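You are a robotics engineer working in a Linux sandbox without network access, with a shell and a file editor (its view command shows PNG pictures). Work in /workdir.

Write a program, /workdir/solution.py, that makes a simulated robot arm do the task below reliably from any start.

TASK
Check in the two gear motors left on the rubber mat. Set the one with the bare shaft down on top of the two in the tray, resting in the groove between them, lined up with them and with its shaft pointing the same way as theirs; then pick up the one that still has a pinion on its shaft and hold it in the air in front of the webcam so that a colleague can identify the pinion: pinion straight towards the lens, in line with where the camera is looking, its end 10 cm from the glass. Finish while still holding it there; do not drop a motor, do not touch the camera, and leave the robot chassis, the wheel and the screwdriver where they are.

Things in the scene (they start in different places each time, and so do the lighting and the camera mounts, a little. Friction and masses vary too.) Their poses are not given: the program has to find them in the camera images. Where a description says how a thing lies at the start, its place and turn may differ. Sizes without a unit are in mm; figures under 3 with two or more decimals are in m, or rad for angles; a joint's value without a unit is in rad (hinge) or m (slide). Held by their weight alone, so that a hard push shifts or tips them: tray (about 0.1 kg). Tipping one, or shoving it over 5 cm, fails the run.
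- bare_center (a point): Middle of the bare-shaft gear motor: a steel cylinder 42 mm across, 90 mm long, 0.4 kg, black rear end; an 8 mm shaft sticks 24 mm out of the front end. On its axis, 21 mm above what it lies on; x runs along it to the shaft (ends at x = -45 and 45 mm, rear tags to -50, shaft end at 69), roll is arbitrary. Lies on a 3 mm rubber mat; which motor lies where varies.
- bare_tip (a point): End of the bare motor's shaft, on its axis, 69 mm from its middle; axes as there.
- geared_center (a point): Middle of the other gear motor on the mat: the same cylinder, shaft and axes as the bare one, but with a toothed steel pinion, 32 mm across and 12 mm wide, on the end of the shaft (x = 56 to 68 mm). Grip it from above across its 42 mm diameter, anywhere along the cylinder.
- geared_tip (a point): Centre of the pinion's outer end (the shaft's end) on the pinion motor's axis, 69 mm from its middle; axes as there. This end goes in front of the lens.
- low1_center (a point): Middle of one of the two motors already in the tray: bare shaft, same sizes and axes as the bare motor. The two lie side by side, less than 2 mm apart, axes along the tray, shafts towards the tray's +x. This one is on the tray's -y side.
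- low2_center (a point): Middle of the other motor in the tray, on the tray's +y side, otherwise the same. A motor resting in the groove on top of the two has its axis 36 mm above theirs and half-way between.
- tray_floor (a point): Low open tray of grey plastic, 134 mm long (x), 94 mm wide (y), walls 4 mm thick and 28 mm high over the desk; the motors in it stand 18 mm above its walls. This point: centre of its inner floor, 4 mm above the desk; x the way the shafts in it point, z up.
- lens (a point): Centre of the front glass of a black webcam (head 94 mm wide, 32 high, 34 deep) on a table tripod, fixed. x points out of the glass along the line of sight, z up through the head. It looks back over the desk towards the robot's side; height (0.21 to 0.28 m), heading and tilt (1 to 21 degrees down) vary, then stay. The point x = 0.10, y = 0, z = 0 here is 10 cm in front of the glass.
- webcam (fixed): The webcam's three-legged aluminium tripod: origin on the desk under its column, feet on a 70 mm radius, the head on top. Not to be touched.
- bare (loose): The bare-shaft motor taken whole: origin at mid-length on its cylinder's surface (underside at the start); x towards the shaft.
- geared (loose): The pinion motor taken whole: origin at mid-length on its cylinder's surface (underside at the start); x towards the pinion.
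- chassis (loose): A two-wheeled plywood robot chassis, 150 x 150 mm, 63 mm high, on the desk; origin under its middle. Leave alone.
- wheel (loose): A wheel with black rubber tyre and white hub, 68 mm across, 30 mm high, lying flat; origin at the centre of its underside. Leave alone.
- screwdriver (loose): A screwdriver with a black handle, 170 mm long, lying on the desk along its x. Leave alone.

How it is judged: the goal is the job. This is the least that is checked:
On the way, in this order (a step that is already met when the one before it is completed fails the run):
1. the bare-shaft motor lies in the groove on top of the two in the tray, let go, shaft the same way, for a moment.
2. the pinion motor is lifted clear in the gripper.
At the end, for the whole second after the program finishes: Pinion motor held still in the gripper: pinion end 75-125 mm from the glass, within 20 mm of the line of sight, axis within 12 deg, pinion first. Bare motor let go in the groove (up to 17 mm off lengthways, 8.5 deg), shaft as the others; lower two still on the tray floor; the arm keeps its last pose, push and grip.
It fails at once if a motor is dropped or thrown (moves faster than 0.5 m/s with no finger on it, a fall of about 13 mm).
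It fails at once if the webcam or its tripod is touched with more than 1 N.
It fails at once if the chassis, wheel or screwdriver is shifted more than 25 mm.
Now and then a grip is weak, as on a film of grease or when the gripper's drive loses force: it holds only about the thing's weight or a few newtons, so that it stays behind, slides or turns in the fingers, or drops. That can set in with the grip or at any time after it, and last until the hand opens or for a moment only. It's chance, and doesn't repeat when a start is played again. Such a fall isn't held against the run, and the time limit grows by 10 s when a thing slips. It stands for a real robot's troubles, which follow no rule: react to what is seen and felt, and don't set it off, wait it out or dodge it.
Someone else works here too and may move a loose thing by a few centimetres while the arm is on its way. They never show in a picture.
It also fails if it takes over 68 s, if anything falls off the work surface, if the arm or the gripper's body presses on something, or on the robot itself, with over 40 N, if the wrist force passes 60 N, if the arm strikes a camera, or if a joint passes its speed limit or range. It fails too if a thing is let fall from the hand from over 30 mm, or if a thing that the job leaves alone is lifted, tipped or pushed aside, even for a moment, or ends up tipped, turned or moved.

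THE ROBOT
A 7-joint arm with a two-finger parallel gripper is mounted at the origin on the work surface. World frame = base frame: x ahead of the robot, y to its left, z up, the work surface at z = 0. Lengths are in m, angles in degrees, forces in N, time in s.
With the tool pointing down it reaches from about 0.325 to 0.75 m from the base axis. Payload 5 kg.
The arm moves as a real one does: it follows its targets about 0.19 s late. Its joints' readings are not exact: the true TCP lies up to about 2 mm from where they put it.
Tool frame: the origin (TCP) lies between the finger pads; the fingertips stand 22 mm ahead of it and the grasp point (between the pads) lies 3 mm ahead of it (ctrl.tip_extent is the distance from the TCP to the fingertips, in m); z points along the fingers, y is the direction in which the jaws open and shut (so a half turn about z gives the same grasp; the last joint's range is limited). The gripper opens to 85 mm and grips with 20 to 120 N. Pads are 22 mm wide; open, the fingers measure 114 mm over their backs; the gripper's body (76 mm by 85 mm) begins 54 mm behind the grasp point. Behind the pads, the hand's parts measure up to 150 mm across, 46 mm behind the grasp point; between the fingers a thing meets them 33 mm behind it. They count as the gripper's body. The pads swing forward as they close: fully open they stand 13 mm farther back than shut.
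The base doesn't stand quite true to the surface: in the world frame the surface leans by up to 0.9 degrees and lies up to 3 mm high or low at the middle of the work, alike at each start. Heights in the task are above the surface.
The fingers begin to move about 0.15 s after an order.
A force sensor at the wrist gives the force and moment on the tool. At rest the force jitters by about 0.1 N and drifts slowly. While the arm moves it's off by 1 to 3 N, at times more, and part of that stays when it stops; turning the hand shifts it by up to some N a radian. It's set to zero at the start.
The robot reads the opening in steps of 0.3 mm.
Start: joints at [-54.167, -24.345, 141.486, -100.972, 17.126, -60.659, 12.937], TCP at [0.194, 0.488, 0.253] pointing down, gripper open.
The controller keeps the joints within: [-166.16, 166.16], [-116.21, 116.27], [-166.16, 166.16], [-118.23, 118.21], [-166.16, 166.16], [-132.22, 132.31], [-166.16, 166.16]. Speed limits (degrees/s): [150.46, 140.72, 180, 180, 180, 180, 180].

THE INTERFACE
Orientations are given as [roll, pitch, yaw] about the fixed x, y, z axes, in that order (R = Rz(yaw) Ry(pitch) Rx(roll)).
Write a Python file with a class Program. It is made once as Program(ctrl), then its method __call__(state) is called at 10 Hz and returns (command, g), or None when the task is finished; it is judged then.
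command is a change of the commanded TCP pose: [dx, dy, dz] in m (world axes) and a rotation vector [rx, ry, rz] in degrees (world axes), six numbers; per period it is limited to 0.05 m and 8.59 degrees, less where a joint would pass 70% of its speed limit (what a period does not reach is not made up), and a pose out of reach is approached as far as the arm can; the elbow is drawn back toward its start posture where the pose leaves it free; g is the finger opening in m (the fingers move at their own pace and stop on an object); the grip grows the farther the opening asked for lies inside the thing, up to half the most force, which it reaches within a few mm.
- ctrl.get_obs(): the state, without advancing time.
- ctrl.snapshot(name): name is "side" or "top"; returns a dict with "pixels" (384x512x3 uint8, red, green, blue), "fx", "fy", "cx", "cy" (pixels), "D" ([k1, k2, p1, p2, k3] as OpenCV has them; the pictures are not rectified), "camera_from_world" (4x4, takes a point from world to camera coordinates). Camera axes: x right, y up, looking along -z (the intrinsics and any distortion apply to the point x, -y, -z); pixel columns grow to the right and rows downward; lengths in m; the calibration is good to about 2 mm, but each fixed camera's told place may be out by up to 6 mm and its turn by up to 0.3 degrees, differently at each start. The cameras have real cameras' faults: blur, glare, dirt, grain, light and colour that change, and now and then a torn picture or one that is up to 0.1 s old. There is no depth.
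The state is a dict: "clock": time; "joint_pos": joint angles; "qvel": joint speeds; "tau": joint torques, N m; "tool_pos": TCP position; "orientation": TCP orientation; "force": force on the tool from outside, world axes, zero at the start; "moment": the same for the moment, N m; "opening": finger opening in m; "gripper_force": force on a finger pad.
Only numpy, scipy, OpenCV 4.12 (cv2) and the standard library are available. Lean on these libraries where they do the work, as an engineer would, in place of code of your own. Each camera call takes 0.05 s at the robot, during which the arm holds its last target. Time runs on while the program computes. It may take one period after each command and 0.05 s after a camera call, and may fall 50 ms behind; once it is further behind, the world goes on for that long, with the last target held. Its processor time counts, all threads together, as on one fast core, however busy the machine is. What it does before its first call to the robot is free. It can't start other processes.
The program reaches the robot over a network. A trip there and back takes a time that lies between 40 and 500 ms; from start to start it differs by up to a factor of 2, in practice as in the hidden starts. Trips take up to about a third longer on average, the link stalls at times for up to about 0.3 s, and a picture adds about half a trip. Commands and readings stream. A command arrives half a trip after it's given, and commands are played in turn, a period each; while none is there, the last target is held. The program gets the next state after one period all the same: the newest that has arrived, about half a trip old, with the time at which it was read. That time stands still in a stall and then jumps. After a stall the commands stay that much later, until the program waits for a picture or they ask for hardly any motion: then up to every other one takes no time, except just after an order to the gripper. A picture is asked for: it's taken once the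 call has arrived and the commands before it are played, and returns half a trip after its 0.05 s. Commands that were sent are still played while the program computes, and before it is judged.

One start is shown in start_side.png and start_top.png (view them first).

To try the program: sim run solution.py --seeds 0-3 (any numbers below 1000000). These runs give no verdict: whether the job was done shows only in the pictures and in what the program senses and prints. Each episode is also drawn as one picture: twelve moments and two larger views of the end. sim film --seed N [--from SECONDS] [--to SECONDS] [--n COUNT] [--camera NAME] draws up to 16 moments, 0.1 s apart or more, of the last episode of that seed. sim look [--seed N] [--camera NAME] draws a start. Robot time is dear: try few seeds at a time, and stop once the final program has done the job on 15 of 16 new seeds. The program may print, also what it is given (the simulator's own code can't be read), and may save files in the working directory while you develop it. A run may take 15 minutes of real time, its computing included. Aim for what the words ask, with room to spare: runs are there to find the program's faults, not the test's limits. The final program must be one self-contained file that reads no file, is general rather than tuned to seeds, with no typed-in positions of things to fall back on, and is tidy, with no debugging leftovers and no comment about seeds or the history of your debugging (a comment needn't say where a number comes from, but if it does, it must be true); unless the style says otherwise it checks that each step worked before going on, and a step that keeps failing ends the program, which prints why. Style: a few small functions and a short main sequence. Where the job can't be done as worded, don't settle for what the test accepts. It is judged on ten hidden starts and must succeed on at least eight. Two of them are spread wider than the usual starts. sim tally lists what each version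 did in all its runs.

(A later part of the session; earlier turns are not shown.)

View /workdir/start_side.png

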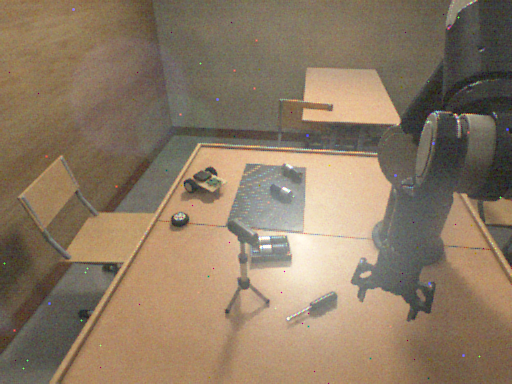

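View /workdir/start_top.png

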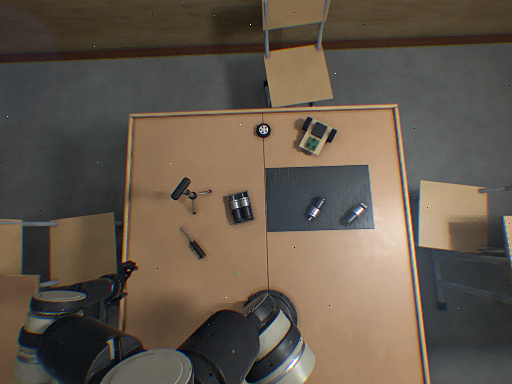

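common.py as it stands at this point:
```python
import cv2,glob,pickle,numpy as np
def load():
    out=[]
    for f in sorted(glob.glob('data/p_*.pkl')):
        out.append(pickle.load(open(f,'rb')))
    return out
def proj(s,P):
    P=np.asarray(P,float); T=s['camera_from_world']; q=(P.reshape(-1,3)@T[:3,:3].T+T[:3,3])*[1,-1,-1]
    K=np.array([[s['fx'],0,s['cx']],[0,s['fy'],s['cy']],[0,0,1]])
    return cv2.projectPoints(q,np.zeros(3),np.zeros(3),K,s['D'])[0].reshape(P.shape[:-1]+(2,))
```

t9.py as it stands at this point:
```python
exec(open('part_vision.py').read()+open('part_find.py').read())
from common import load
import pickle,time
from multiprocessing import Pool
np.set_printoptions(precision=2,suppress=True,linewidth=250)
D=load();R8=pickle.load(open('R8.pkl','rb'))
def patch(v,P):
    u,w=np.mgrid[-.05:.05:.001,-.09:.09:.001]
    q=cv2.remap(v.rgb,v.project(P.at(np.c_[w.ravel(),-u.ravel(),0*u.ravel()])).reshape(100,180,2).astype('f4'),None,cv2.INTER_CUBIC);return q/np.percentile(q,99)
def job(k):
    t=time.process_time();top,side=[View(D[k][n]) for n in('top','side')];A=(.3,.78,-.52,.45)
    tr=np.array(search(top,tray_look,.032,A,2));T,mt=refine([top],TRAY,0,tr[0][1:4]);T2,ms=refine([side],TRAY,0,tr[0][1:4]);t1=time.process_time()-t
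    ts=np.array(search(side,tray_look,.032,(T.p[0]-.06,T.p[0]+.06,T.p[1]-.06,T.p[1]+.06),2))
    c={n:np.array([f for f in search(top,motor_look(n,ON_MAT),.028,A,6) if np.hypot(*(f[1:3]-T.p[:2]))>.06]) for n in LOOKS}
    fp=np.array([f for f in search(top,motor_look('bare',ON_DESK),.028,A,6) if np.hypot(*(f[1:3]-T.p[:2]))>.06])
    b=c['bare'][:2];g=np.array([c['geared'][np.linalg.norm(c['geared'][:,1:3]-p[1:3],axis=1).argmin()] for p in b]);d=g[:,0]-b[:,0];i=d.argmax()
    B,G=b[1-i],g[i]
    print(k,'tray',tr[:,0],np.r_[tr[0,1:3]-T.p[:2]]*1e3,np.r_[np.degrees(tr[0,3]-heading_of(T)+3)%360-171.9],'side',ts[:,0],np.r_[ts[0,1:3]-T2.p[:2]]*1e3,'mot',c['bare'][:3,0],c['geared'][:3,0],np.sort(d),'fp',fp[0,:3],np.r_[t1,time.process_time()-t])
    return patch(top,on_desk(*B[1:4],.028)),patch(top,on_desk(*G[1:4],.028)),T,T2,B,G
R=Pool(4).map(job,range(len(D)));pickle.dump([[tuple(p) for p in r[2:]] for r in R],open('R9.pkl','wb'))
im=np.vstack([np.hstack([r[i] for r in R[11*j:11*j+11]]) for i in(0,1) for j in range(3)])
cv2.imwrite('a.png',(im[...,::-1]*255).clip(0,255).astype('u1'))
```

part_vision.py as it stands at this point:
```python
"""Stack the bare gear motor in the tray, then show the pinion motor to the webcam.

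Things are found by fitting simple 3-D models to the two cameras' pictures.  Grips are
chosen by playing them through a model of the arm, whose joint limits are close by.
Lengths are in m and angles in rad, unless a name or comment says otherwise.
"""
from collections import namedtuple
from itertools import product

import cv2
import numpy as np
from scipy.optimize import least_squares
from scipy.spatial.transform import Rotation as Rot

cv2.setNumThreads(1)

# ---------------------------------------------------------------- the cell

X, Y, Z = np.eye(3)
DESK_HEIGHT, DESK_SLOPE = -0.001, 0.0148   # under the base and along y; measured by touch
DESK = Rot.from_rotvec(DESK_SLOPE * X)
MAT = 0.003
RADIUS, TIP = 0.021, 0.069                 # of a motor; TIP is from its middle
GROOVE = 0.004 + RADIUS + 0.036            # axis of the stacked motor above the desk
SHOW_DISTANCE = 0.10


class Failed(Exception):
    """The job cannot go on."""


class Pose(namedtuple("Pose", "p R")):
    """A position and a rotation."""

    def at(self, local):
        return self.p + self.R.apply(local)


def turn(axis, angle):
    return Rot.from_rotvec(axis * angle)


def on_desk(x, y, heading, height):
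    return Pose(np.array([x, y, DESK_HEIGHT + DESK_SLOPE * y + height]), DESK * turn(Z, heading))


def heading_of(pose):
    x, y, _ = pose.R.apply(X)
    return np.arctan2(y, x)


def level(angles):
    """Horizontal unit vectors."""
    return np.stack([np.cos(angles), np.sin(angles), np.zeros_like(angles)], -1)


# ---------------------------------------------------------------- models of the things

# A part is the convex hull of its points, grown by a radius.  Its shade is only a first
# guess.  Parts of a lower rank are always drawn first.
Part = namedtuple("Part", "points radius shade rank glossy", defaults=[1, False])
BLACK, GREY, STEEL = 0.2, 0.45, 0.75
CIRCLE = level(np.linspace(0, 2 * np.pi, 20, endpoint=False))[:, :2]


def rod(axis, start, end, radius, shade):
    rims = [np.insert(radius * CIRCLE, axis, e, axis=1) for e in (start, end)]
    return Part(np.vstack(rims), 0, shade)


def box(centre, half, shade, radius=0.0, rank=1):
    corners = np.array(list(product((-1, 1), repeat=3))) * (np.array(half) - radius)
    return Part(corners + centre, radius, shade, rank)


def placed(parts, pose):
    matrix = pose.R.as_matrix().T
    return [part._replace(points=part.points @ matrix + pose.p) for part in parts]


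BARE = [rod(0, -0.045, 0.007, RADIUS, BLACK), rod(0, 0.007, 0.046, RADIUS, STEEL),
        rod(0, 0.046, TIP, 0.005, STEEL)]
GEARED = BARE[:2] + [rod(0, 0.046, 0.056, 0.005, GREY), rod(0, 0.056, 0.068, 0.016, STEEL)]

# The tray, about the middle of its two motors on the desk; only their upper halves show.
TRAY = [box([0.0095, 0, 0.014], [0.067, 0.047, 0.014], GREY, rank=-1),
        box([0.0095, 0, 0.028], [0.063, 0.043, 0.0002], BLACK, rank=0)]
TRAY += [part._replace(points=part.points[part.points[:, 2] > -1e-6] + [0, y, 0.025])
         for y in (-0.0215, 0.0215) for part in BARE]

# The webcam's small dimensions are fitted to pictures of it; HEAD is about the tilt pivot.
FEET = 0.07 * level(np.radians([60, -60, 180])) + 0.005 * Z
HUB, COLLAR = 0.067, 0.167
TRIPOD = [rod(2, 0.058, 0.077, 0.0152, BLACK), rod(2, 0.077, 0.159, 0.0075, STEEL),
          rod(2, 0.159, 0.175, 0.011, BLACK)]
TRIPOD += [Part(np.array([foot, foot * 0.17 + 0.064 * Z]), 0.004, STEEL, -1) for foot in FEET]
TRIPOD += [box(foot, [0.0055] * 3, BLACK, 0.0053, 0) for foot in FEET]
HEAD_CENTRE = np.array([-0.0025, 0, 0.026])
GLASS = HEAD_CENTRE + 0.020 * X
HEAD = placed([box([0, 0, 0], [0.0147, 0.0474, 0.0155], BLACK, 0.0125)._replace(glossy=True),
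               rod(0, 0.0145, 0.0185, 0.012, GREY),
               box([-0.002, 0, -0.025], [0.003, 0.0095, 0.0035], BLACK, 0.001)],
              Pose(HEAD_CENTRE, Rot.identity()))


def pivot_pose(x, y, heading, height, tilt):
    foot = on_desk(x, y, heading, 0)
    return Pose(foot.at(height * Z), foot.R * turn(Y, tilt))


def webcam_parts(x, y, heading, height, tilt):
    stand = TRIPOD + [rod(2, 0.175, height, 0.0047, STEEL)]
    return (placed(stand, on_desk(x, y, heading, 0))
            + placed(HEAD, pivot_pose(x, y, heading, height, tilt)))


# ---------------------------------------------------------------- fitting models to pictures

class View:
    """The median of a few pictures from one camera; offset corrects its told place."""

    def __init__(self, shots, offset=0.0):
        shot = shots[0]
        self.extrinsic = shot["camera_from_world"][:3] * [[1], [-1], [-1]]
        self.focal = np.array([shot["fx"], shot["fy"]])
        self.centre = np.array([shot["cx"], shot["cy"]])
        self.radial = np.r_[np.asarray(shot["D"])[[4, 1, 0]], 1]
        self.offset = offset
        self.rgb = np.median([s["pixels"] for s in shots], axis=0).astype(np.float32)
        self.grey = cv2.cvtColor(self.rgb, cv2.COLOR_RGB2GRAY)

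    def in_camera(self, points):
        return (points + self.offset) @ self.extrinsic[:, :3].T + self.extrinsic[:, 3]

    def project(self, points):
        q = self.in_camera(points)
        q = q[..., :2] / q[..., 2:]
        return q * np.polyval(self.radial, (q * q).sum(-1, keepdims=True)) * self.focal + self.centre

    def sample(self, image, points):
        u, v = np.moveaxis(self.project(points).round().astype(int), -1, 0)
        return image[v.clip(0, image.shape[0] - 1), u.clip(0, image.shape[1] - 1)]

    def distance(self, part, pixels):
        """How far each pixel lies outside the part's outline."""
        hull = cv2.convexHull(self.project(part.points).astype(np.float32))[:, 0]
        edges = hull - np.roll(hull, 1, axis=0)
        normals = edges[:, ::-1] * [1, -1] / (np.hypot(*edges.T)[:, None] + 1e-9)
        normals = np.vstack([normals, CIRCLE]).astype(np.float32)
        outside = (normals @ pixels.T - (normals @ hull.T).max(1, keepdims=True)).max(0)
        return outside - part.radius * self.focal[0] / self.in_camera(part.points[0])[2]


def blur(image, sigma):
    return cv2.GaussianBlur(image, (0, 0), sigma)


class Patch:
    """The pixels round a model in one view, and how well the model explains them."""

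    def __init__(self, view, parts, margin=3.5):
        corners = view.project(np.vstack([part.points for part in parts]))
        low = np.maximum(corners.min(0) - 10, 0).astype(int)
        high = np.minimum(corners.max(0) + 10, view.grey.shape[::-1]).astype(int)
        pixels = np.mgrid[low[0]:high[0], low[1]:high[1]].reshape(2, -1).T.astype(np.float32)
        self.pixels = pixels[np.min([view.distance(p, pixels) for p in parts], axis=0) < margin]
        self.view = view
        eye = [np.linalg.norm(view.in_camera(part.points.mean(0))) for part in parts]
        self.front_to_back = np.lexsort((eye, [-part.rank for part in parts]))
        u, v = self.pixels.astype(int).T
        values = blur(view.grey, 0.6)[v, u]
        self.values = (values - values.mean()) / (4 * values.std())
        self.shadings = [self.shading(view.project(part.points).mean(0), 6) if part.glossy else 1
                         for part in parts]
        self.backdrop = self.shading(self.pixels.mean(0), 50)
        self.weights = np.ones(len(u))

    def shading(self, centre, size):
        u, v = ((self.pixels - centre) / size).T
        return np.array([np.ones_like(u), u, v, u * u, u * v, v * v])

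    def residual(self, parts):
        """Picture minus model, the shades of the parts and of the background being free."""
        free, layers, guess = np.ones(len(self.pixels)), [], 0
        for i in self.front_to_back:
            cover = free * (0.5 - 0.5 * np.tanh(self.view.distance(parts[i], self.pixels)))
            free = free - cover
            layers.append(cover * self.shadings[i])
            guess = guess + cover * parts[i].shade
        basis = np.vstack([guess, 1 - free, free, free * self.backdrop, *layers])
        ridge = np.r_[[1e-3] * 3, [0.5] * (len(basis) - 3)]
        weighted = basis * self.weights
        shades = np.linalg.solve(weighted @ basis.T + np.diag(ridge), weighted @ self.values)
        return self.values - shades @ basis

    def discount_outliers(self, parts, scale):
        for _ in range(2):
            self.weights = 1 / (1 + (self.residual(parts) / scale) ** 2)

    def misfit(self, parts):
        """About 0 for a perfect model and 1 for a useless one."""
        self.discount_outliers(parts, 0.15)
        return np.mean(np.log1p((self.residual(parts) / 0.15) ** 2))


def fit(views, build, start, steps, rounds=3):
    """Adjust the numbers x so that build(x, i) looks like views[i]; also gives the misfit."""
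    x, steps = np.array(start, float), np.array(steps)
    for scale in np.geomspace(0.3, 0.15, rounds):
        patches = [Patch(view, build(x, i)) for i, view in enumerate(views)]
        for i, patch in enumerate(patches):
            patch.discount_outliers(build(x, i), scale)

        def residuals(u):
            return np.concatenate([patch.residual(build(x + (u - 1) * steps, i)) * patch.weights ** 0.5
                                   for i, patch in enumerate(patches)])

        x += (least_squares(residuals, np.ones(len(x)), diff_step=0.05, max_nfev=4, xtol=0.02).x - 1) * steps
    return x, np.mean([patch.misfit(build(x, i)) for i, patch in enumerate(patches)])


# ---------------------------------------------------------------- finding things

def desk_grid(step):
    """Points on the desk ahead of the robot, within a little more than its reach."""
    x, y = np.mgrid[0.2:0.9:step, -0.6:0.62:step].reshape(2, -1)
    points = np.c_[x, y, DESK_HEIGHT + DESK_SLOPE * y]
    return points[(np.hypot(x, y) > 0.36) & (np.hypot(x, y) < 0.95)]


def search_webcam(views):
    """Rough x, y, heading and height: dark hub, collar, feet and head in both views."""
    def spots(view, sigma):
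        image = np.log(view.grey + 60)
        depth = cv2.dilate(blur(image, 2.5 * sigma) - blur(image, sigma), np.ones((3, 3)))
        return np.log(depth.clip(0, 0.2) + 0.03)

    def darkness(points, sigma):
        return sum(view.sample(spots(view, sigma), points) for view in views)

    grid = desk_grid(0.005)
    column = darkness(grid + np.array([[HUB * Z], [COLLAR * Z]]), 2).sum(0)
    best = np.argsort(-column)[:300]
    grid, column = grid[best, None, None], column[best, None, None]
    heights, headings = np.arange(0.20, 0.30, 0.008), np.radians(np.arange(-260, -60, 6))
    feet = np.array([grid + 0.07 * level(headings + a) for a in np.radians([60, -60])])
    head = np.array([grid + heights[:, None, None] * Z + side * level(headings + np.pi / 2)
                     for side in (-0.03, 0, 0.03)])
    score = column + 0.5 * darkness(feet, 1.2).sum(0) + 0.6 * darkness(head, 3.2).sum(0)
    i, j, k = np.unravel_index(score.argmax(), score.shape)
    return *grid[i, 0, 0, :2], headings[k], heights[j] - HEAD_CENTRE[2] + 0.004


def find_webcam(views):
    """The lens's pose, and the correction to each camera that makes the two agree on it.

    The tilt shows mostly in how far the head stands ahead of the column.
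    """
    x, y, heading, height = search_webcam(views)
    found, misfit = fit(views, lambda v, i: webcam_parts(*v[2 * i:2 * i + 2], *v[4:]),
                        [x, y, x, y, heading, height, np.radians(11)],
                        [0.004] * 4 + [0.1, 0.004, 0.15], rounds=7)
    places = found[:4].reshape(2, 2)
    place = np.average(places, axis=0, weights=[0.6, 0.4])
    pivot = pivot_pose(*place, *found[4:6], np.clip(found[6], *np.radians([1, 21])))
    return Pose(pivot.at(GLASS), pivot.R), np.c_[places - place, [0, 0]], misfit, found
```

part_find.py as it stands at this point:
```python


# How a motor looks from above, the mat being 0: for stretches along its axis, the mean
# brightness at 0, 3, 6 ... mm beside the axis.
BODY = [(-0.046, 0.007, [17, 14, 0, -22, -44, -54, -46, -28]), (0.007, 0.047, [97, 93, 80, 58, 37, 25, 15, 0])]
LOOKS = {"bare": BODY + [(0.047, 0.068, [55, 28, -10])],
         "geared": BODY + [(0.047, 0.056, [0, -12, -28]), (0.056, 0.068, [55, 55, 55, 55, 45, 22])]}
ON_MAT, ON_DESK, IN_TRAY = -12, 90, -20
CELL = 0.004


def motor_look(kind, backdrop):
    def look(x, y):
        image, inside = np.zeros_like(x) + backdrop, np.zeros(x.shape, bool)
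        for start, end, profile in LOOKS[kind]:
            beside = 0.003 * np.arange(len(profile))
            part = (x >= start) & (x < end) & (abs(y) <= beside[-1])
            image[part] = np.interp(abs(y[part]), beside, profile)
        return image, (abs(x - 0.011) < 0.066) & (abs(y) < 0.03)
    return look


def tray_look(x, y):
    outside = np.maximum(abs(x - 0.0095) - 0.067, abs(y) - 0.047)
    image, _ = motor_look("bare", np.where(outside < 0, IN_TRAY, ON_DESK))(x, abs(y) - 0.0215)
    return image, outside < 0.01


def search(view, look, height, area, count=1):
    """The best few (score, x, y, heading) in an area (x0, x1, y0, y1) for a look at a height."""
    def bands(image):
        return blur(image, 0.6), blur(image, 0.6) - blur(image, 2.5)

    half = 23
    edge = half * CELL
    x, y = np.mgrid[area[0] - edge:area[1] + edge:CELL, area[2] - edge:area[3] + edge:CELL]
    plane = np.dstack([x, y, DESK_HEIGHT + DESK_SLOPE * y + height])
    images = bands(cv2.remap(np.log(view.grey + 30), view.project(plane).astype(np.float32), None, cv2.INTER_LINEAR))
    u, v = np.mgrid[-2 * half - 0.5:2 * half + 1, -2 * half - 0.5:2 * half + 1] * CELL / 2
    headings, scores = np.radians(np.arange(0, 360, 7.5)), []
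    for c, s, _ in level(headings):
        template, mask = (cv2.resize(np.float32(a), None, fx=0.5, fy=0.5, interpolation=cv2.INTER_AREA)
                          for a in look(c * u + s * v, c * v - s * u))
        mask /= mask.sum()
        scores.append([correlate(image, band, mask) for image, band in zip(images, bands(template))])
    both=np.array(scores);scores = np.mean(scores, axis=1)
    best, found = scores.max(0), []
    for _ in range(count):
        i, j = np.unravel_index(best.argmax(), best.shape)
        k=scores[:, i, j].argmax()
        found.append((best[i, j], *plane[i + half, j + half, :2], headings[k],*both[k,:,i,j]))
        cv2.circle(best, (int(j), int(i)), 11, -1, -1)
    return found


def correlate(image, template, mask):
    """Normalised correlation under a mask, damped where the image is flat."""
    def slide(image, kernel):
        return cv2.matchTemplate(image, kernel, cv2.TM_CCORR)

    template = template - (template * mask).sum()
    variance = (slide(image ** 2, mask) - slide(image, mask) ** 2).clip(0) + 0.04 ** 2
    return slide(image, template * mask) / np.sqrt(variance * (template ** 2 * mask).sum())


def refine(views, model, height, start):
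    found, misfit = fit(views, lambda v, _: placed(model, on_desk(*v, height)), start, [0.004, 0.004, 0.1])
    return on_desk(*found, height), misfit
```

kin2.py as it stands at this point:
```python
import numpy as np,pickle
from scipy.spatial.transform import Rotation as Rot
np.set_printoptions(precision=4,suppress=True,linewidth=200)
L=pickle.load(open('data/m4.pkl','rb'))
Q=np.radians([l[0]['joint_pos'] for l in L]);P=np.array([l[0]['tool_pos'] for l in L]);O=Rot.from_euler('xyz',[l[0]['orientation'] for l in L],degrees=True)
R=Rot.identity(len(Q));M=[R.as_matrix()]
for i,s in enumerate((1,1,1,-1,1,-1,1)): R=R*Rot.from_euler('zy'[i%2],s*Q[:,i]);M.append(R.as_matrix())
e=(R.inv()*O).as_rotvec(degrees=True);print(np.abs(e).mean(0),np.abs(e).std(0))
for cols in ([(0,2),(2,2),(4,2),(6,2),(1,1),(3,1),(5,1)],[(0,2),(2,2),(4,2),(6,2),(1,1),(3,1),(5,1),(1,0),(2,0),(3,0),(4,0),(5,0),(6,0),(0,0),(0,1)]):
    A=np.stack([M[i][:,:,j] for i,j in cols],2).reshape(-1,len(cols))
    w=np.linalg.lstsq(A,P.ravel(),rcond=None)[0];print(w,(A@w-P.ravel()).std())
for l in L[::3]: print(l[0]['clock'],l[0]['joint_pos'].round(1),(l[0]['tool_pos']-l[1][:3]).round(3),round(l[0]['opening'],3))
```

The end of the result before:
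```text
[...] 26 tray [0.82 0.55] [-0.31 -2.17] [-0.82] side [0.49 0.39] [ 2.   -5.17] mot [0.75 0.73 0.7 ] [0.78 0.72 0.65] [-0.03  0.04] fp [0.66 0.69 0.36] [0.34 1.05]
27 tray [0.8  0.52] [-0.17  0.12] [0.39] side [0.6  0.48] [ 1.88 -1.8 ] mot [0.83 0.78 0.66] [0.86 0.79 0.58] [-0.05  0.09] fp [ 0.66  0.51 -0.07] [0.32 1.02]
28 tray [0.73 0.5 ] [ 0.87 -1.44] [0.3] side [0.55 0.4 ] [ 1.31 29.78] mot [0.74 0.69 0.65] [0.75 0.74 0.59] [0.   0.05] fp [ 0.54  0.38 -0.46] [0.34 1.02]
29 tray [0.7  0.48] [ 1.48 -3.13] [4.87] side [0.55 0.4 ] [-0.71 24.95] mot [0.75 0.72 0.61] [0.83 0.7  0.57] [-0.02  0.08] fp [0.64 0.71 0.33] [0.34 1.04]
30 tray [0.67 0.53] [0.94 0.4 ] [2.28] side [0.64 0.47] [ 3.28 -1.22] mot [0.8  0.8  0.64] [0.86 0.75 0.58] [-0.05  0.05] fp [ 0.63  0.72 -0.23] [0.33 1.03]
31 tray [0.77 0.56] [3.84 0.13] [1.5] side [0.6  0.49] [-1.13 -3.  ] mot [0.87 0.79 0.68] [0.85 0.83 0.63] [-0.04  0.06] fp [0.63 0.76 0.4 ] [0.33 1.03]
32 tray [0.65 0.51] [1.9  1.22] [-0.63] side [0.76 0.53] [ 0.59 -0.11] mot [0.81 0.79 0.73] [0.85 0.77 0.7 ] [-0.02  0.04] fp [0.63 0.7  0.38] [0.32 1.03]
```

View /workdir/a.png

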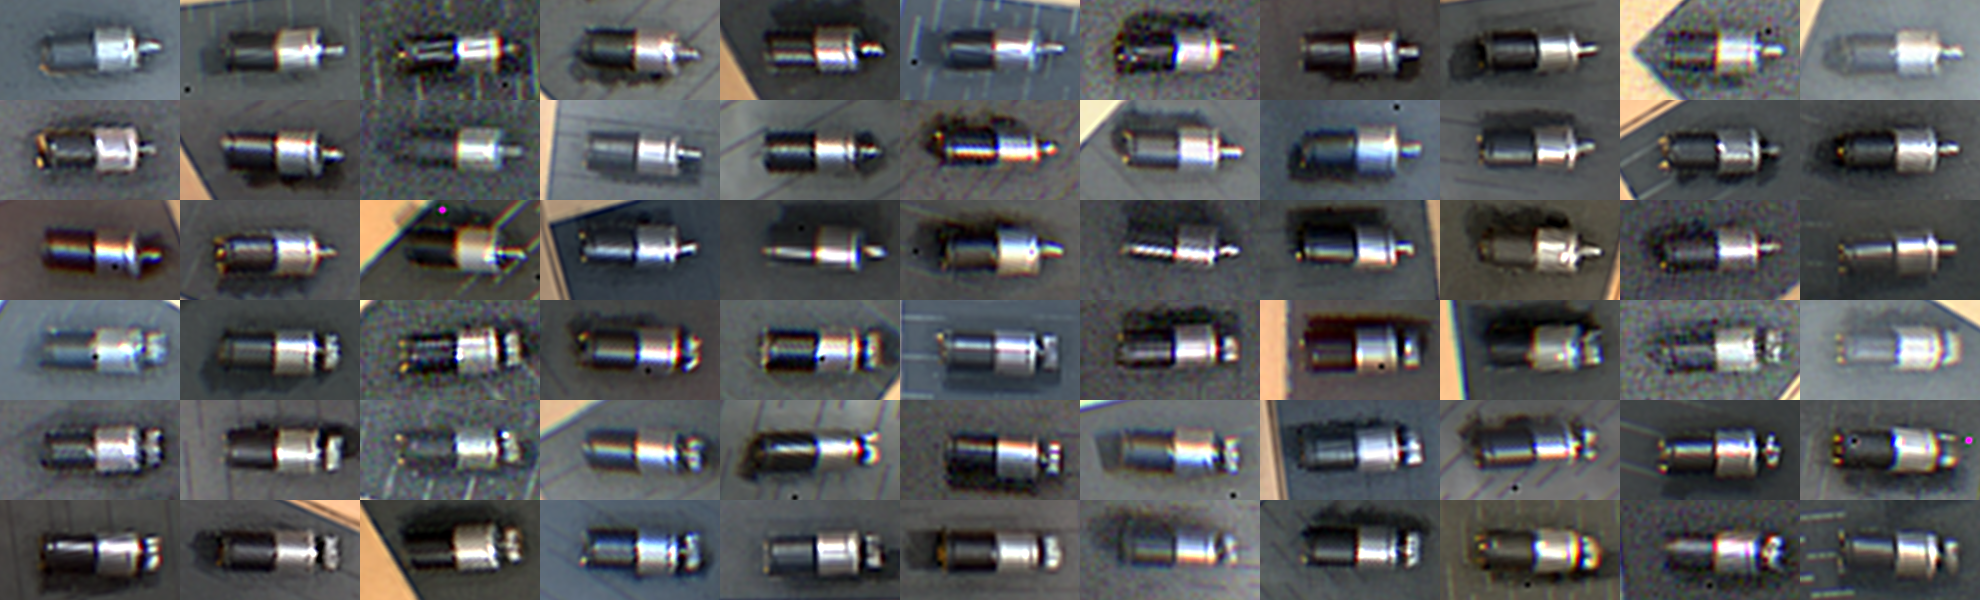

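```bash
cd /workdir; python3 - <<'E'
s=open('part_vision.py').read()
s=s.replace("""        return self.p + self.R.apply(local)
""","""        return self.p + self.R.apply(local)

    def times(self, other):
        return Pose(self.at(other.p), self.R * other.R)

    def inverse(self):
        return Pose(-self.R.inv().apply(self.p), self.R.inv())

    def shifted(self, by):
        return Pose(self.p + by, self.R)

    def rolled(self, angle):
        return Pose(self.p, self.R * turn(X, angle))
""")
s=s.replace('''class Pose(''','''class Retry(Exception):
    """A step went wrong in a way that a fresh look and another try may mend."""


class Pose(''')
s=s.replace("    return Pose(pivot.at(GLASS), pivot.R), np.c_[places - place, [0, 0]], misfit, found","""    if misfit > 0.45:
        raise Retry("the webcam was not found")
    return Pose(pivot.at(GLASS), pivot.R), np.c_[places - place, [0, 0]]""")
s=s.replace("HEAD_CENTRE = np.array([-0.0025,","HEAD_CENTRE = np.array([-0.0023,")
open('part_vision.py','w').write(s)
s=open('part_find.py').read()
s=s.replace("    both=np.array(scores);scores","    scores").replace("        k=scores[:, i, j].argmax()\n","").replace("headings[k],*both[k,:,i,j]","headings[scores[:, i, j].argmax()]")
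s=s[:s.index('def refine')]+'''def around(pose, reach):
    x, y, _ = pose.p
    return x - reach, x + reach, y - reach, y + reach


def find_tray(views, area):
    """The middle of the two motors in the tray, on the desk, with x along their shafts."""
    score, *start = search(views[0], tray_look, 0.032, area)[0]
    if score < 0.5:
        raise Retry("the tray was not found")
    found, _ = fit(views, lambda v, _: placed(TRAY, on_desk(*v, 0)), start, [0.004, 0.004, 0.1])
    return on_desk(*found, 0)


def lies_on_mat(top, x, y):
    """Whether most of the surroundings are darker than the desk, and not desk-coloured."""
    ring = on_desk(x, y, 0, 0).p + 0.065 * level(np.linspace(0, 2 * np.pi, 40))
    red, _, blue = top.sample(blur(top.rgb, 1), ring).T
    desk = np.median(top.sample(top.rgb, desk_grid(0.03)), axis=0)
    return np.mean((red - blue < 0.5 * (desk[0] - desk[2])) & (red < 0.85 * desk[0])) > 0.5


def find_motors(top, area, tray, on_mat=True):
    """Likely motors outside the tray, best first, each as {kind: (score, pose)}."""
    height, backdrop = (MAT + RADIUS, ON_MAT) if on_mat else (RADIUS, ON_DESK)
    found = []
    for _, x, y, _ in search(top, motor_look("geared", backdrop), height + 0.004, area, 6):
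        near = on_desk(x, y, 0, 0)
        if np.linalg.norm(near.p - tray.p) > 0.06 and lies_on_mat(top, x, y) == on_mat and len(found) < 3:
            best = {kind: search(top, motor_look(kind, backdrop), height + 0.004, around(near, 0.011))[0]
                    for kind in LOOKS}
            found.append({kind: (score, on_desk(*place, height)) for kind, (score, *place) in best.items()})
    return sorted(found, key=lambda motor: -max(score for score, _ in motor.values()))


def pinion_evidence(motor):
    return motor["geared"][0] - motor["bare"][0]


def has_moved(before, after, parts):
    """Whether a thing has left the place where an earlier view from the same camera shows it."""
    patch = Patch(before, parts, margin=1.5)
    pixels = patch.pixels.astype(int)
    (u0, v0), (u1, v1), reach = pixels.min(0), pixels.max(0) + 1, 14
    mask = np.zeros(before.grey.shape, np.float32)
    mask[pixels[:, 1], pixels[:, 0]] = 1 / len(pixels)
    old, new = (blur(np.log(view.grey + 30), 0.8) for view in (before, after))
    match = correlate(new[v0 - reach:v1 + reach, u0 - reach:u1 + reach], old[v0:v1, u0:u1], mask[v0:v1, u0:u1])
    shift = np.array(np.unravel_index(match.argmax(), match.shape)) - reach
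    LOG('moved?', shift, match.max(), match[reach, reach])
    return np.hypot(*shift) > 1.5 or match.max() < 0.5


def find_stacked(views, tray):
    """The pose of the motor on top of the two in the tray, or None if there is none."""
    def motor(v):
        return tray.times(Pose(np.array([v[0], v[1], GROOVE]), turn(Z, v[2])))

    def stack(v, _):
        return placed(TRAY, tray) + placed([part._replace(rank=2) for part in BARE], motor(v))

    found, misfit = min((fit(views, stack, [x, 0, 0], [0.004, 0.004, 0.1]) for x in (-0.02, 0, 0.02)),
                        key=lambda result: result[1])
    without = np.mean([Patch(view, stack(found, 0)).misfit(stack([1, 0, 0], 0)) for view in views])
    LOG('stacked?', found * [1e3, 1e3, 57.3], misfit, without)
    return motor(found) if misfit < without else None
'''
open('part_find.py','w').write(s)
E
cat > part_arm.py <<'E'


# ---------------------------------------------------------------- planning the arm's moves

# Each joint's place in the link before it, and its axis; the last place is the TCP.
LINKS = np.array([0.3626 * Z, 0.1105 * Y, 0.4212 * Z, -0.0957 * Y, 0.3402 * Z, -0.0692 * Y, 0.3509 * Z])
AXES = np.array([Z, Y, Z, -Y, Z, -Y, Z])
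ROOMY_LIMITS = np.radians([163, 85, 163, 116, 160, 125, 157])
PERIOD, SPEED, TURN_SPEED = 0.1, 0.40, np.radians(75)
TRAVEL = 0.135                             # height of a carried motor's axis
FINGERTIPS = 0.0203                        # ahead of the TCP when they hold a motor
OPEN, SHUT = 0.08, 0.03


def forward(q):
    """The TCP's position and rotation matrix, and the Jacobian."""
    p, matrix, origins, axes = np.zeros(3), np.eye(3), [], []
    for link, axis, step in zip(LINKS, AXES, Rot.from_rotvec(AXES * q[:, None]).as_matrix()):
        p = p + matrix @ link
        origins.append(p)
        axes.append(matrix @ axis)
        matrix = matrix @ step
    return p, matrix * [-1, -1, 1], np.vstack([np.cross(axes, p - origins).T, np.transpose(axes)])


def to_coords(pose, near_yaw):
    """A tool pose as radius, azimuth, height, yaw (not wrapped) and lean about x and y."""
    lean = Rot.align_vectors([pose.R.apply(Z)], [-Z])[0]
    yaw = heading_of(Pose(pose.p, lean.inv() * pose.R))
    yaw += 2 * np.pi * np.round((near_yaw - yaw) / (2 * np.pi))
    x, y, z = pose.p
    return np.r_[np.hypot(x, y), np.arctan2(y, x), z, yaw, lean.as_rotvec()[:2]]


def to_pose(coords):
    radius, azimuth, z, yaw, lean_x, lean_y = coords
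    return Pose(radius * level(azimuth) + z * Z,
                Rot.from_rotvec([lean_x, lean_y, 0]) * Rot.from_euler("xz", [np.pi, yaw]))


def route(start, end, webcam, speed=SPEED):
    """Tool coordinates for each period of a smooth move round the base, inside the webcam."""
    s = np.linspace(0, 1, 60)[:, None]
    for bend in (0, 0.05, 0.1, 0.2, 0.4):
        path = start + s * (end - start)
        bow = bend * 4 * s[:, 0] * (1 - s[:, 0])
        path[:, 0] = np.maximum(path[:, 0] - bow, np.minimum(path[:, 0], 0.46))
        path[:, 2] += np.minimum(bow, 0.1) / 2
        points = path[:, :1] * level(path[:, 1]) + path[:, 2:3] * Z
        gaps = np.linalg.norm((points - webcam)[:, :2], axis=1)
        if gaps.min() > min(0.19, gaps[0] - 0.005, gaps[-1] - 0.005):
            break
    times = np.maximum(np.linalg.norm(np.diff(points, axis=0), axis=1) / speed,
                       np.linalg.norm(np.diff(path[:, 3:], axis=0), axis=1) / TURN_SPEED)
    times = np.r_[0, np.cumsum(times + 1e-6)]
    ticks = np.linspace(0, times[-1], int(times[-1] / PERIOD) + 2)[1:]
    steps = np.diff(np.r_[0, ticks])
    ticks = np.cumsum(np.convolve(steps, np.array([1, 2, 2, 2, 1]) / 8))
    return np.array([np.interp(ticks, times, column) for column in path.T]).T


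def rehearse(q, rest, path):
    """Follow a path as the controller would: the joints at its end, and the worst miss."""
    worst = 0
    for coords in path[::-3][::-1]:
        goal = to_pose(coords)
        for pull in (0.06, 0):
            p, matrix, jacobian = forward(q)
            error = np.r_[goal.p - p, Rot.from_matrix(goal.R.as_matrix() @ matrix.T).as_rotvec()]
            step, free = pull * (rest - q) * [1, 1, 1, 1, 1, 1, 0], np.ones(7, bool)
            for _ in range(3):
                part = jacobian * free
                step += part.T @ np.linalg.solve(part @ part.T + 3e-4 * np.eye(6), error - jacobian @ step)
                allowed = np.clip(q + step, -ROOMY_LIMITS, ROOMY_LIMITS) - q
                if np.allclose(allowed, step):
                    break
                step, free = allowed, free & np.isclose(allowed, step)
            q = q + step
        miss = error - jacobian @ step
        worst = max(worst, np.linalg.norm(miss[:3]) + 0.1 * np.linalg.norm(miss[3:]))
    return q, worst


Option = namedtuple("Option", "cost coords q")


def easiest(start, q, rest, webcam, pose):
    """The better way of turning the hand to reach a pose; a cost over 1 means a doubtful one."""
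    options, azimuth = [], np.arctan2(pose.p[1], pose.p[0])
    for yaw in {to_coords(pose, azimuth + side)[3].round(6) for side in (-0.6, 0.6)}:
        end = to_coords(pose, yaw)
        path = route(start, end, webcam)
        q_end, miss = rehearse(q, rest, path)
        options.append(Option(0.002 * len(path) + miss / 0.004, end, q_end))
    return min(options, key=lambda option: option.cost)


def grips(motor, deepest):
    """(lean, roll, motor in the tool's frame) for ways to grip a lying motor, upright first."""
    angles = np.radians([0, 9, -9, 17, -17])
    for roll, pitch in sorted(product(angles, angles), key=lambda pair: np.hypot(*pair))[:21]:
        depth = min(deepest, 0.017 - 0.028 * abs(np.sin(roll)) - 0.011 * abs(np.sin(pitch)))
        for flip in (0, np.pi):
            rotation = Rot.from_euler("YXZ", [pitch, np.pi, flip])
            yield np.hypot(roll, pitch), roll, Pose((FINGERTIPS - depth) * Z, rotation.inv())


def tool_for(motor, held):
    return motor.times(held.inverse())


def raised(pose, height=TRAVEL):
    return pose.shifted((height - pose.p[2]) * Z)


# ---------------------------------------------------------------- moving the arm

class Arm:
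    """Moves are generators of one (command, opening) a period."""

    def __init__(self, state):
        self.state = state
        self.rest = self.joints()
        self.target = to_coords(self.tool(), np.arctan2(*state["tool_pos"][1::-1]))
        self.home = self.target.copy()
        self.opening, self.held = OPEN, None
        self.webcam = np.full(3, np.inf)

    def joints(self):
        return np.radians(self.state["joint_pos"])

    def tool(self):
        return Pose(self.state["tool_pos"], Rot.from_euler("xyz", self.state["orientation"], degrees=True))

    def step(self, coords):
        old, new = to_pose(self.target), to_pose(coords)
        self.target = np.array(coords)
        yield np.r_[new.p - old.p, (new.R * old.R.inv()).as_rotvec(degrees=True)], self.opening
        if self.held is not None and self.state["opening"] < 2 * RADIUS - 0.006:
            self.held = None
            raise Retry("the motor slipped out of the fingers")

    def wait(self, seconds):
        for _ in range(round(seconds / PERIOD)):
            yield from self.step(self.target)

    def move(self, end, speed=SPEED, settle=True):
        for _ in range(3):
            for coords in route(self.target, end, self.webcam, speed):
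                yield from self.step(coords)
                if np.linalg.norm(self.state["force"]) > 18:
                    yield from self.back_off()
                    raise Retry("the hand ran into something")
            if not settle or (yield from self.arrive()):
                return
        raise Retry("the arm could not reach its goal")

    def arrive(self):
        """Wait for the arm to catch up; if it comes to rest elsewhere, start from there."""
        goal, began = to_pose(self.target), self.state["clock"]
        while True:
            yield from self.wait(PERIOD)
            tool, waited = self.tool(), self.state["clock"] - began
            if np.linalg.norm(tool.p - goal.p) < 0.0015 and (tool.R * goal.R.inv()).magnitude() < 0.012:
                return True
            if waited > 2 or (waited > 0.8 and abs(self.state["qvel"]).max() < 8):
                LOG('resync', (tool.p - goal.p) * 1e3, self.state['joint_pos'])
                self.target = to_coords(tool, self.target[3])
                return False

    def back_off(self):
        """Take back what was commanded beyond the contact."""
        yield from self.step(to_coords(self.tool().shifted(0.01 * Z), self.target[3]))
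        yield from self.wait(0.6)

    def move_near(self, pose, **how):
        """Move to a pose without a large turn of the hand."""
        yield from self.move(to_coords(pose, self.target[3]), **how)

    def rise(self, settle=False):
        yield from self.move(np.r_[self.target[:2], max(self.target[2], TRAVEL + 0.01), self.target[3:]],
                             0.25, settle)

    def stand_aside(self, azimuth):
        """Clear the top camera's view of what lies at an azimuth, or to the right of it."""
        yield from self.rise()
        azimuth += np.radians(48)
        yaw = azimuth + np.clip(self.target[3] - self.target[1], -1.5, 1.5)
        yield from self.move(np.array([0.48, azimuth, 0.25, yaw, 0, 0]))

    def fingers(self, opening):
        """Open or shut, and wait until the fingers stand still."""
        self.opening, began, readings = opening, self.state["clock"], {}
        while self.state["clock"] - began < 2:
            yield from self.wait(PERIOD)
            readings[self.state["clock"]] = self.state["opening"]
            if self.state["clock"] - began > 0.7 and np.ptp(list(readings.values())[-3:]) < 0.001:
                return

    def lower_until_touch(self, most):
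        """Creep down, never asking for much more than the arm has done, until the load eases."""
        yield from self.wait(0.3)
        unloaded, floor = self.state["force"][2], self.target[2] - most
        sag = self.target[2] - self.state["tool_pos"][2]
        while self.state["force"][2] - unloaded < 2:
            if self.target[2] < floor:
                return False
            coords = self.target.copy()
            coords[2] = max(coords[2] - 0.0005, self.state["tool_pos"][2] + sag - 0.0016)
            yield from self.step(coords)
        coords = self.target.copy()
        coords[2] = self.state["tool_pos"][2] + sag
        yield from self.step(coords)
        return True

    def best_carry(self, held, goal, rolls, start=None):
        """How to bring a held motor to a goal; its roll about its own axis is free."""
        coords, q = start or (self.target, self.joints())
        best = None
        for roll in np.radians(rolls):
            option = easiest(coords, q, self.rest, self.webcam, tool_for(goal.rolled(roll), held))
            if best is None or option.cost + abs(roll) < best[0]:
                best = option.cost + abs(roll), option.coords, roll
            if best[0] < 0.5:
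                break
        return best

    def best_grip(self, motor, deepest, goal, rolls):
        """Hover and grip coordinates and the hold, such that both motor and goal are in reach."""
        best = (np.inf,)
        for lean, roll, held in grips(motor, deepest):
            if 2 * lean > best[0]:
                break
            grip = tool_for(motor.rolled(roll), held)
            hover = easiest(self.target, self.joints(), self.rest, self.webcam, raised(grip, TRAVEL + 0.01))
            down = to_coords(grip, hover.coords[3])
            q, miss = rehearse(hover.q, self.rest, route(hover.coords, down, self.webcam))
            cost = 2 * lean + hover.cost + miss / 0.002
            if cost < best[0]:
                cost += self.best_carry(held, goal, rolls, (down, q))[0]
            if cost < best[0]:
                best = cost, hover.coords, down, held
        LOG('grip cost', best[0], np.degrees(best[2][[1, 3, 4, 5]]))
        return best[1:]
E
cat > part_job.py <<'E'


# ---------------------------------------------------------------- the job

DESK_AREA = 0.30, 0.78, -0.52, 0.50
STACK_ROLLS, SHOW_ROLLS = (0, 8, -8), (0, 12, -12, 24, -24)    # degrees


def azimuth_of(pose):
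    return np.arctan2(pose.p[1], pose.p[0])


class Program:
    def __init__(self, ctrl):
        self.ctrl, self.arm, self.steps = ctrl, None, self.run()
        self.offsets = np.zeros((2, 3))
        self.lens = self.tray = self.side = None
        self.motors = {}

    def __call__(self, state):
        self.arm = self.arm or Arm(state)
        self.arm.state = state
        try:
            return next(self.steps, None)
        except Failed as reason:
            print(f"Stopped: {reason}")
            return None

    def run(self):
        yield from self.keep_trying(self.survey)
        yield from self.keep_trying(self.stack)
        yield from self.keep_trying(self.show)
        print("Done: the bare motor is stacked and the pinion is held in front of the lens.")

    def keep_trying(self, step):
        for _ in range(5):
            try:
                return (yield from step())
            except Retry as reason:
                print(f"{self.arm.state['clock']:.1f} s: {reason}")
                last = reason
                yield from self.arm.fingers(OPEN)
                yield from self.arm.rise()
                yield from self.arm.move(self.arm.home)
                self.look_again(DESK_AREA)
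        raise Failed(f"{step.__name__} keeps failing: {last}")

    def view(self, camera, count=3):
        shots = [self.ctrl.snapshot(camera) for _ in range(count)]
        return View(shots, self.offsets[("top", "side").index(camera)])

    def survey(self):
        top, self.side = views = self.view("top"), self.view("side")
        self.lens, self.offsets = find_webcam(views)
        top.offset, self.side.offset = self.offsets
        self.arm.webcam = self.lens.at(-GLASS)
        self.tray = find_tray(views, DESK_AREA)
        motors = find_motors(top, DESK_AREA, self.tray)[:2]
        if len(motors) < 2:
            raise Retry("the two motors were not found")
        for kind, motor in zip(("bare", "geared"), sorted(motors, key=pinion_evidence)):
            self.motors[kind] = motor[kind][1]
        yield from ()

    def look_again(self, area):
        top, self.side = views = self.view("top"), self.view("side")
        found = find_motors(top, area, self.tray)
        for kind, old in self.motors.items():
            m = min(found, key=lambda m: np.linalg.norm(m[kind][1].p - old.p))
            if np.linalg.norm(m[kind][1].p - old.p) < 0.07:
                LOG(kind, 'shift', (m[kind][1].p - old.p) * 1e3, np.degrees(heading_of(m[kind][1]) - heading_of(old)))
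                self.motors[kind] = m[kind][1]
        return views

    def pick(self, kind, deepest, goal, rolls):
        arm, motor = self.arm, self.motors[kind]
        hover, down, held = arm.best_grip(motor, deepest, goal, rolls)
        yield from arm.move(hover)
        if has_moved(self.side, self.view("side", 2), placed(BARE, motor)):
            raise Retry(f"the {kind} motor has been moved")
        yield from arm.move(down, 0.15)
        yield from arm.fingers(SHUT)
        if abs(arm.state["opening"] - 2 * RADIUS) > 0.004:
            raise Retry(f"the fingers missed the {kind} motor")
        arm.held = held
        yield from arm.rise()

    def stack(self):
        arm = self.arm
        groove = self.tray.times(Pose(GROOVE * Z, Rot.identity()))
        yield from self.pick("bare", 0.009, raised(groove), STACK_ROLLS)
        _, above, roll = arm.best_carry(arm.held, raised(groove), STACK_ROLLS)
        yield from arm.move(above)
        has_moved(self.side, self.view("side", 2), placed(TRAY, self.tray))
        yield from arm.move_near(tool_for(groove.rolled(roll).shifted(0.012 * Z), arm.held), speed=0.12)
        touched = yield from arm.lower_until_touch(0.02)
        LOG('touch', touched, (arm.tool().times(arm.held).p - groove.p) * 1e3)
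        arm.held = None
        yield from arm.fingers(OPEN)
        yield from arm.stand_aside(azimuth_of(self.tray))
        del self.motors['bare']
        views = self.look_again(around(self.motors['geared'], 0.08))
        find_stacked(views, self.tray)

    def show(self):
        arm = self.arm
        goal = self.lens.times(Pose((SHOW_DISTANCE + TIP) * X, turn(Z, np.pi)))
        standoff = goal.shifted(0.04 * level(heading_of(self.lens)) + 0.01 * Z)
        yield from self.pick("geared", 0.014, standoff, SHOW_ROLLS)
        _, near, roll = arm.best_carry(arm.held, standoff, SHOW_ROLLS)
        yield from arm.move(near, settle=False)
        yield from arm.move_near(tool_for(goal.rolled(roll), arm.held), speed=0.1)
        self.view("side", 2)
        self.view("top", 1)
E
cat > part_dev.py <<'E'


import pickle, time
np.set_printoptions(precision=2, suppress=True, linewidth=200)
REC = dict(states=[], views=[], name=f'runs/r_{time.time():.3f}.pkl')
def LOG(*a):
    print('  [%.1f]' % (REC['states'][-1][0]['clock'] if REC['states'] else 0), *[round(float(x), 3) if isinstance(x, (float, np.floating)) else x for x in a])
_Program = Program
class Program(_Program):
    def __call__(s, st):
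        REC['states'].append((st, None if s.arm is None else s.arm.target.copy(), None if s.arm is None else (s.arm.opening, s.arm.held is not None)))
        if len(REC['states']) == 1: print('  file', REC['name'])
        r = super().__call__(st)
        if r is None or len(REC['states']) % 100 == 0: pickle.dump(REC, open(REC['name'], 'wb'))
        return r
    def view(s, camera, count=3):
        shots = [s.ctrl.snapshot(camera) for _ in range(count)]
        t = lambda p: None if p is None else tuple(p)
        REC['views'].append(dict(cam=camera, shots=shots, state=s.arm.state, held=t(s.arm.held), tray=t(s.tray), lens=t(s.lens), offsets=s.offsets, motors={k: t(v) for k, v in s.motors.items()}))
        return View(shots, s.offsets[("top", "side").index(camera)])
E
mkdir -p runs; cat > build.sh <<'E'
cat part_vision.py part_find.py part_arm.py part_job.py part_dev.py > dev.py
E
sh build.sh; cat > t11.py <<'E'
from dev import *
import dev
from common import load
from multiprocessing import Pool
D=load();st=pickle.load(open('data/m4.pkl','rb'))[0][0]
def job(k):
    class C:
        def snapshot(s,n): s.i+=1; return D[k][n][s.i%3]
    c=C();c.i=0;P=dev._Program(c);P.arm=Arm(st);t=time.process_time();list(P.survey());t1=time.process_time()-t
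    out=[]
    dev.LOG=lambda *a:out.extend(np.round(x,2) for x in a[1:])
    groove=P.tray.times(Pose(GROOVE*Z,Rot.identity()));P.arm.best_grip(P.motors['bare'],.009,raised(groove),STACK_ROLLS);t2=time.process_time()-t
    goal=P.lens.times(Pose((SHOW_DISTANCE+TIP)*X,turn(Z,np.pi)));P.arm.best_grip(P.motors['geared'],.014,goal,SHOW_ROLLS)
    print(k,P.motors['bare'].p[:2],P.motors['geared'].p[:2],*out,np.r_[t1,t2-t1,time.process_time()-t-t2])
Pool(4).map(job,range(len(D)))
E
export OMP_NUM_THREADS=1 OPENBLAS_NUM_THREADS=1; python3 t11.py | sort -n
```

```text
0 [ 0.49 -0.08] [ 0.44 -0.35] 0.17 [-9.65 15.    0.85  0.  ] 0.6 [-39.06 -60.03  -6.95  -4.5 ] [1.89 0.04 0.32]
1 [ 0.42 -0.27] [ 0.54 -0.21] 0.2 [-32.65 -97.5    0.85  -0.  ] 0.15 [ -21.09 -127.5     0.85   -0.  ] [1.82 0.02 0.02]
2 [ 0.5  -0.32] [ 0.56 -0.14] 0.31 [-32.71 -97.5    0.85   0.  ] 0.18 [ -14.31 -135.      0.85    0.  ] [2.   0.02 0.02]
3 [ 0.55 -0.24] [ 0.48 -0.34] 0.18 [-23.69 -45.     0.85  -0.  ] 0.5 [ -35.31 -127.46   -6.29    5.48] [2.06 0.04 0.19]
4 [ 0.58 -0.23] [ 0.45 -0.33] 0.16 [-22.17 -30.     0.85  -0.  ] 0.51 [ -36.64 -142.45   -4.64    7.14] [2.45 0.04 0.15]
5 [ 0.41 -0.28] [ 0.45 -0.12] 0.2 [-34.7  -82.5    0.85  -0.  ] 0.16 [ -14.86 -180.      0.85    0.  ] [1.84 0.03 0.02]
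6 [ 0.55 -0.35] [ 0.5  -0.18] 0.58 [-32.59 -82.51  -8.08  -1.17] 0.19 [-19.82 -90.     0.85   0.  ] [1.87 0.14 0.02]
7 [ 0.42 -0.16] [ 0.42 -0.36] 0.46 [-21.   -97.5    0.85  -0.  ] 0.5 [ -40.68 -180.     -8.15    0.  ] [1.89 0.32 0.42]
8 [ 0.55 -0.07] [ 0.57 -0.4 ] 0.18 [-7.03 -7.5   0.85  0.  ] 0.79 [-34.45 -97.48 -16.01   2.22] [1.93 0.03 0.43]
9 [ 0.42 -0.4 ] [ 0.51 -0.08] 0.87 [ -43.86 -135.71  -11.85    0.08] 0.14 [ -9.2  127.5    0.85  -0.  ] [1.76 0.53 0.02]
10 [ 0.56 -0.18] [ 0.58 -0.32] 0.3 [ -18.08 -157.5     0.85    0.  ] 0.55 [-28.59 -60.03  -6.95  -4.5 ] [1.76 0.04 0.21]
11 [ 0.47 -0.1 ] [ 0.52 -0.21] 0.16 [-11.84 -15.     0.85   0.  ] 0.15 [-22.06 -30.     0.85  -0.  ] [1.99 0.02 0.04]
12 [ 0.56 -0.23] [ 0.44 -0.15] 0.17 [-22.25 -37.5    0.85  -0.  ] 0.15 [-19.38 -97.5    0.85  -0.  ] [1.84 0.04 0.04]
13 [ 0.52 -0.31] [ 0.43 -0.13] 0.24 [-30.72 -90.     0.85  -0.  ] 0.49 [-17.4  -74.94  -1.49   8.69] [2.   0.03 0.14]
14 [ 0.56 -0.07] [ 0.55 -0.41] 0.15 [-7.58  7.5   0.85  0.  ] 0.83 [-36.46 -28.65 -18.32   0.52] [2.42 0.05 0.76]
15 [ 0.51 -0.16] [ 0.48 -0.34] 0.17 [-17.24 -30.     0.85  -0.  ] 0.51 [-34.9  -75.02  -7.85  -2.33] [1.81 0.03 0.14]
16 [ 0.47 -0.34] [ 0.51 -0.21] 0.6 [-35.82 -52.54  -6.29  -5.48] 0.2 [-23.07  -0.     0.85  -0.  ] [2.05 0.35 0.05]
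17 [ 0.57 -0.18] [ 0.48 -0.4 ] 0.15 [ -17.   -135.      0.85    0.  ] 0.75 [-39.12 -14.97 -15.57   4.39] [1.9  0.02 0.75]
18 [ 0.47 -0.33] [ 0.43 -0.08] 0.48 [-34.87   7.49  -8.08  -1.17] 0.48 [-10.44 -97.43   2.02   8.92] [1.91 0.17 0.27]
19 [ 0.53 -0.14] [ 0.5  -0.34] 0.16 [-15.04   7.5    0.85  -0.  ] 0.52 [ -34.6  -225.05   -5.52   -6.36] [2.27 0.03 0.21]
20 [ 0.45 -0.06] [ 0.46 -0.26] 0.14 [  -7.51 -210.      0.85    0.  ] 0.17 [ -29.5  -165.      0.85   -0.  ] [2.06 0.04 0.02]
21 [ 0.5  -0.12] [ 0.44 -0.36] 0.14 [ -13.38 -165.      0.85   -0.  ] 0.62 [-39.65 -82.51  -8.08  -1.17] [2.02 0.04 0.24]
22 [ 0.44 -0.39] [ 0.47 -0.15] 0.64 [ -40.89 -209.32  -11.4    -3.36] 0.17 [-17.41  82.5    0.85   0.  ] [2.03 0.37 0.03]
23 [ 0.44 -0.26] [ 0.49 -0.05] 0.16 [-31.06 -67.5    0.85   0.  ] 0.14 [  -6.38 -157.5     0.85   -0.  ] [1.89 0.02 0.02]
24 [ 0.5  -0.42] [ 0.59 -0.09] 0.9 [-39.66 -51.18 -18.01  -3.46] 0.14 [ -9.17 -30.     0.85  -0.  ] [1.85 0.7  0.06]
25 [ 0.59 -0.07] [ 0.53 -0.28] 0.15 [  -7.22 -105.      0.85    0.  ] 0.17 [ -27.82 -150.      0.85   -0.  ] [1.96 0.05 0.04]
26 [ 0.48 -0.32] [ 0.51 -0.05] 0.46 [-33.68  90.     0.85  -0.  ] 0.19 [-5.73 -0.    0.85 -0.  ] [2.33 0.13 0.04]
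27 [ 0.51 -0.33] [ 0.55 -0.07] 0.51 [ -32.94 -165.      0.85   -0.  ] 0.15 [  -7.38 -180.      0.85    0.  ] [1.86 0.17 0.02]
28 [ 0.49 -0.19] [ 0.54 -0.36] 0.15 [-21.76  67.5    0.85  -0.  ] 0.5 [ -33.48 -187.49   -8.08    1.17] [1.81 0.03 0.43]
29 [ 0.56 -0.23] [ 0.46 -0.15] 0.18 [ -22.74 -187.5     0.85    0.  ] 0.16 [ -18.59 -135.      0.85   -0.  ] [1.71 0.04 0.03]
30 [ 0.55 -0.09] [ 0.47 -0.32] 0.18 [ -9.36 105.     0.85  -0.  ] 0.38 [-34.34 -97.5    0.85   0.  ] [2.05 0.03 0.08]
31 [ 0.44 -0.18] [ 0.43 -0.38] 0.16 [ -21.66 -127.5     0.85    0.  ] 0.59 [-40.82 -97.49  -8.08   1.17] [1.71 0.03 0.24]
32 [ 0.52 -0.17] [ 0.47 -0.24] 0.23 [ -17.79 -172.5     0.85   -0.  ] 0.17 [ -27.4  -187.5     0.85    0.  ] [2.09 0.03 0.02]
```

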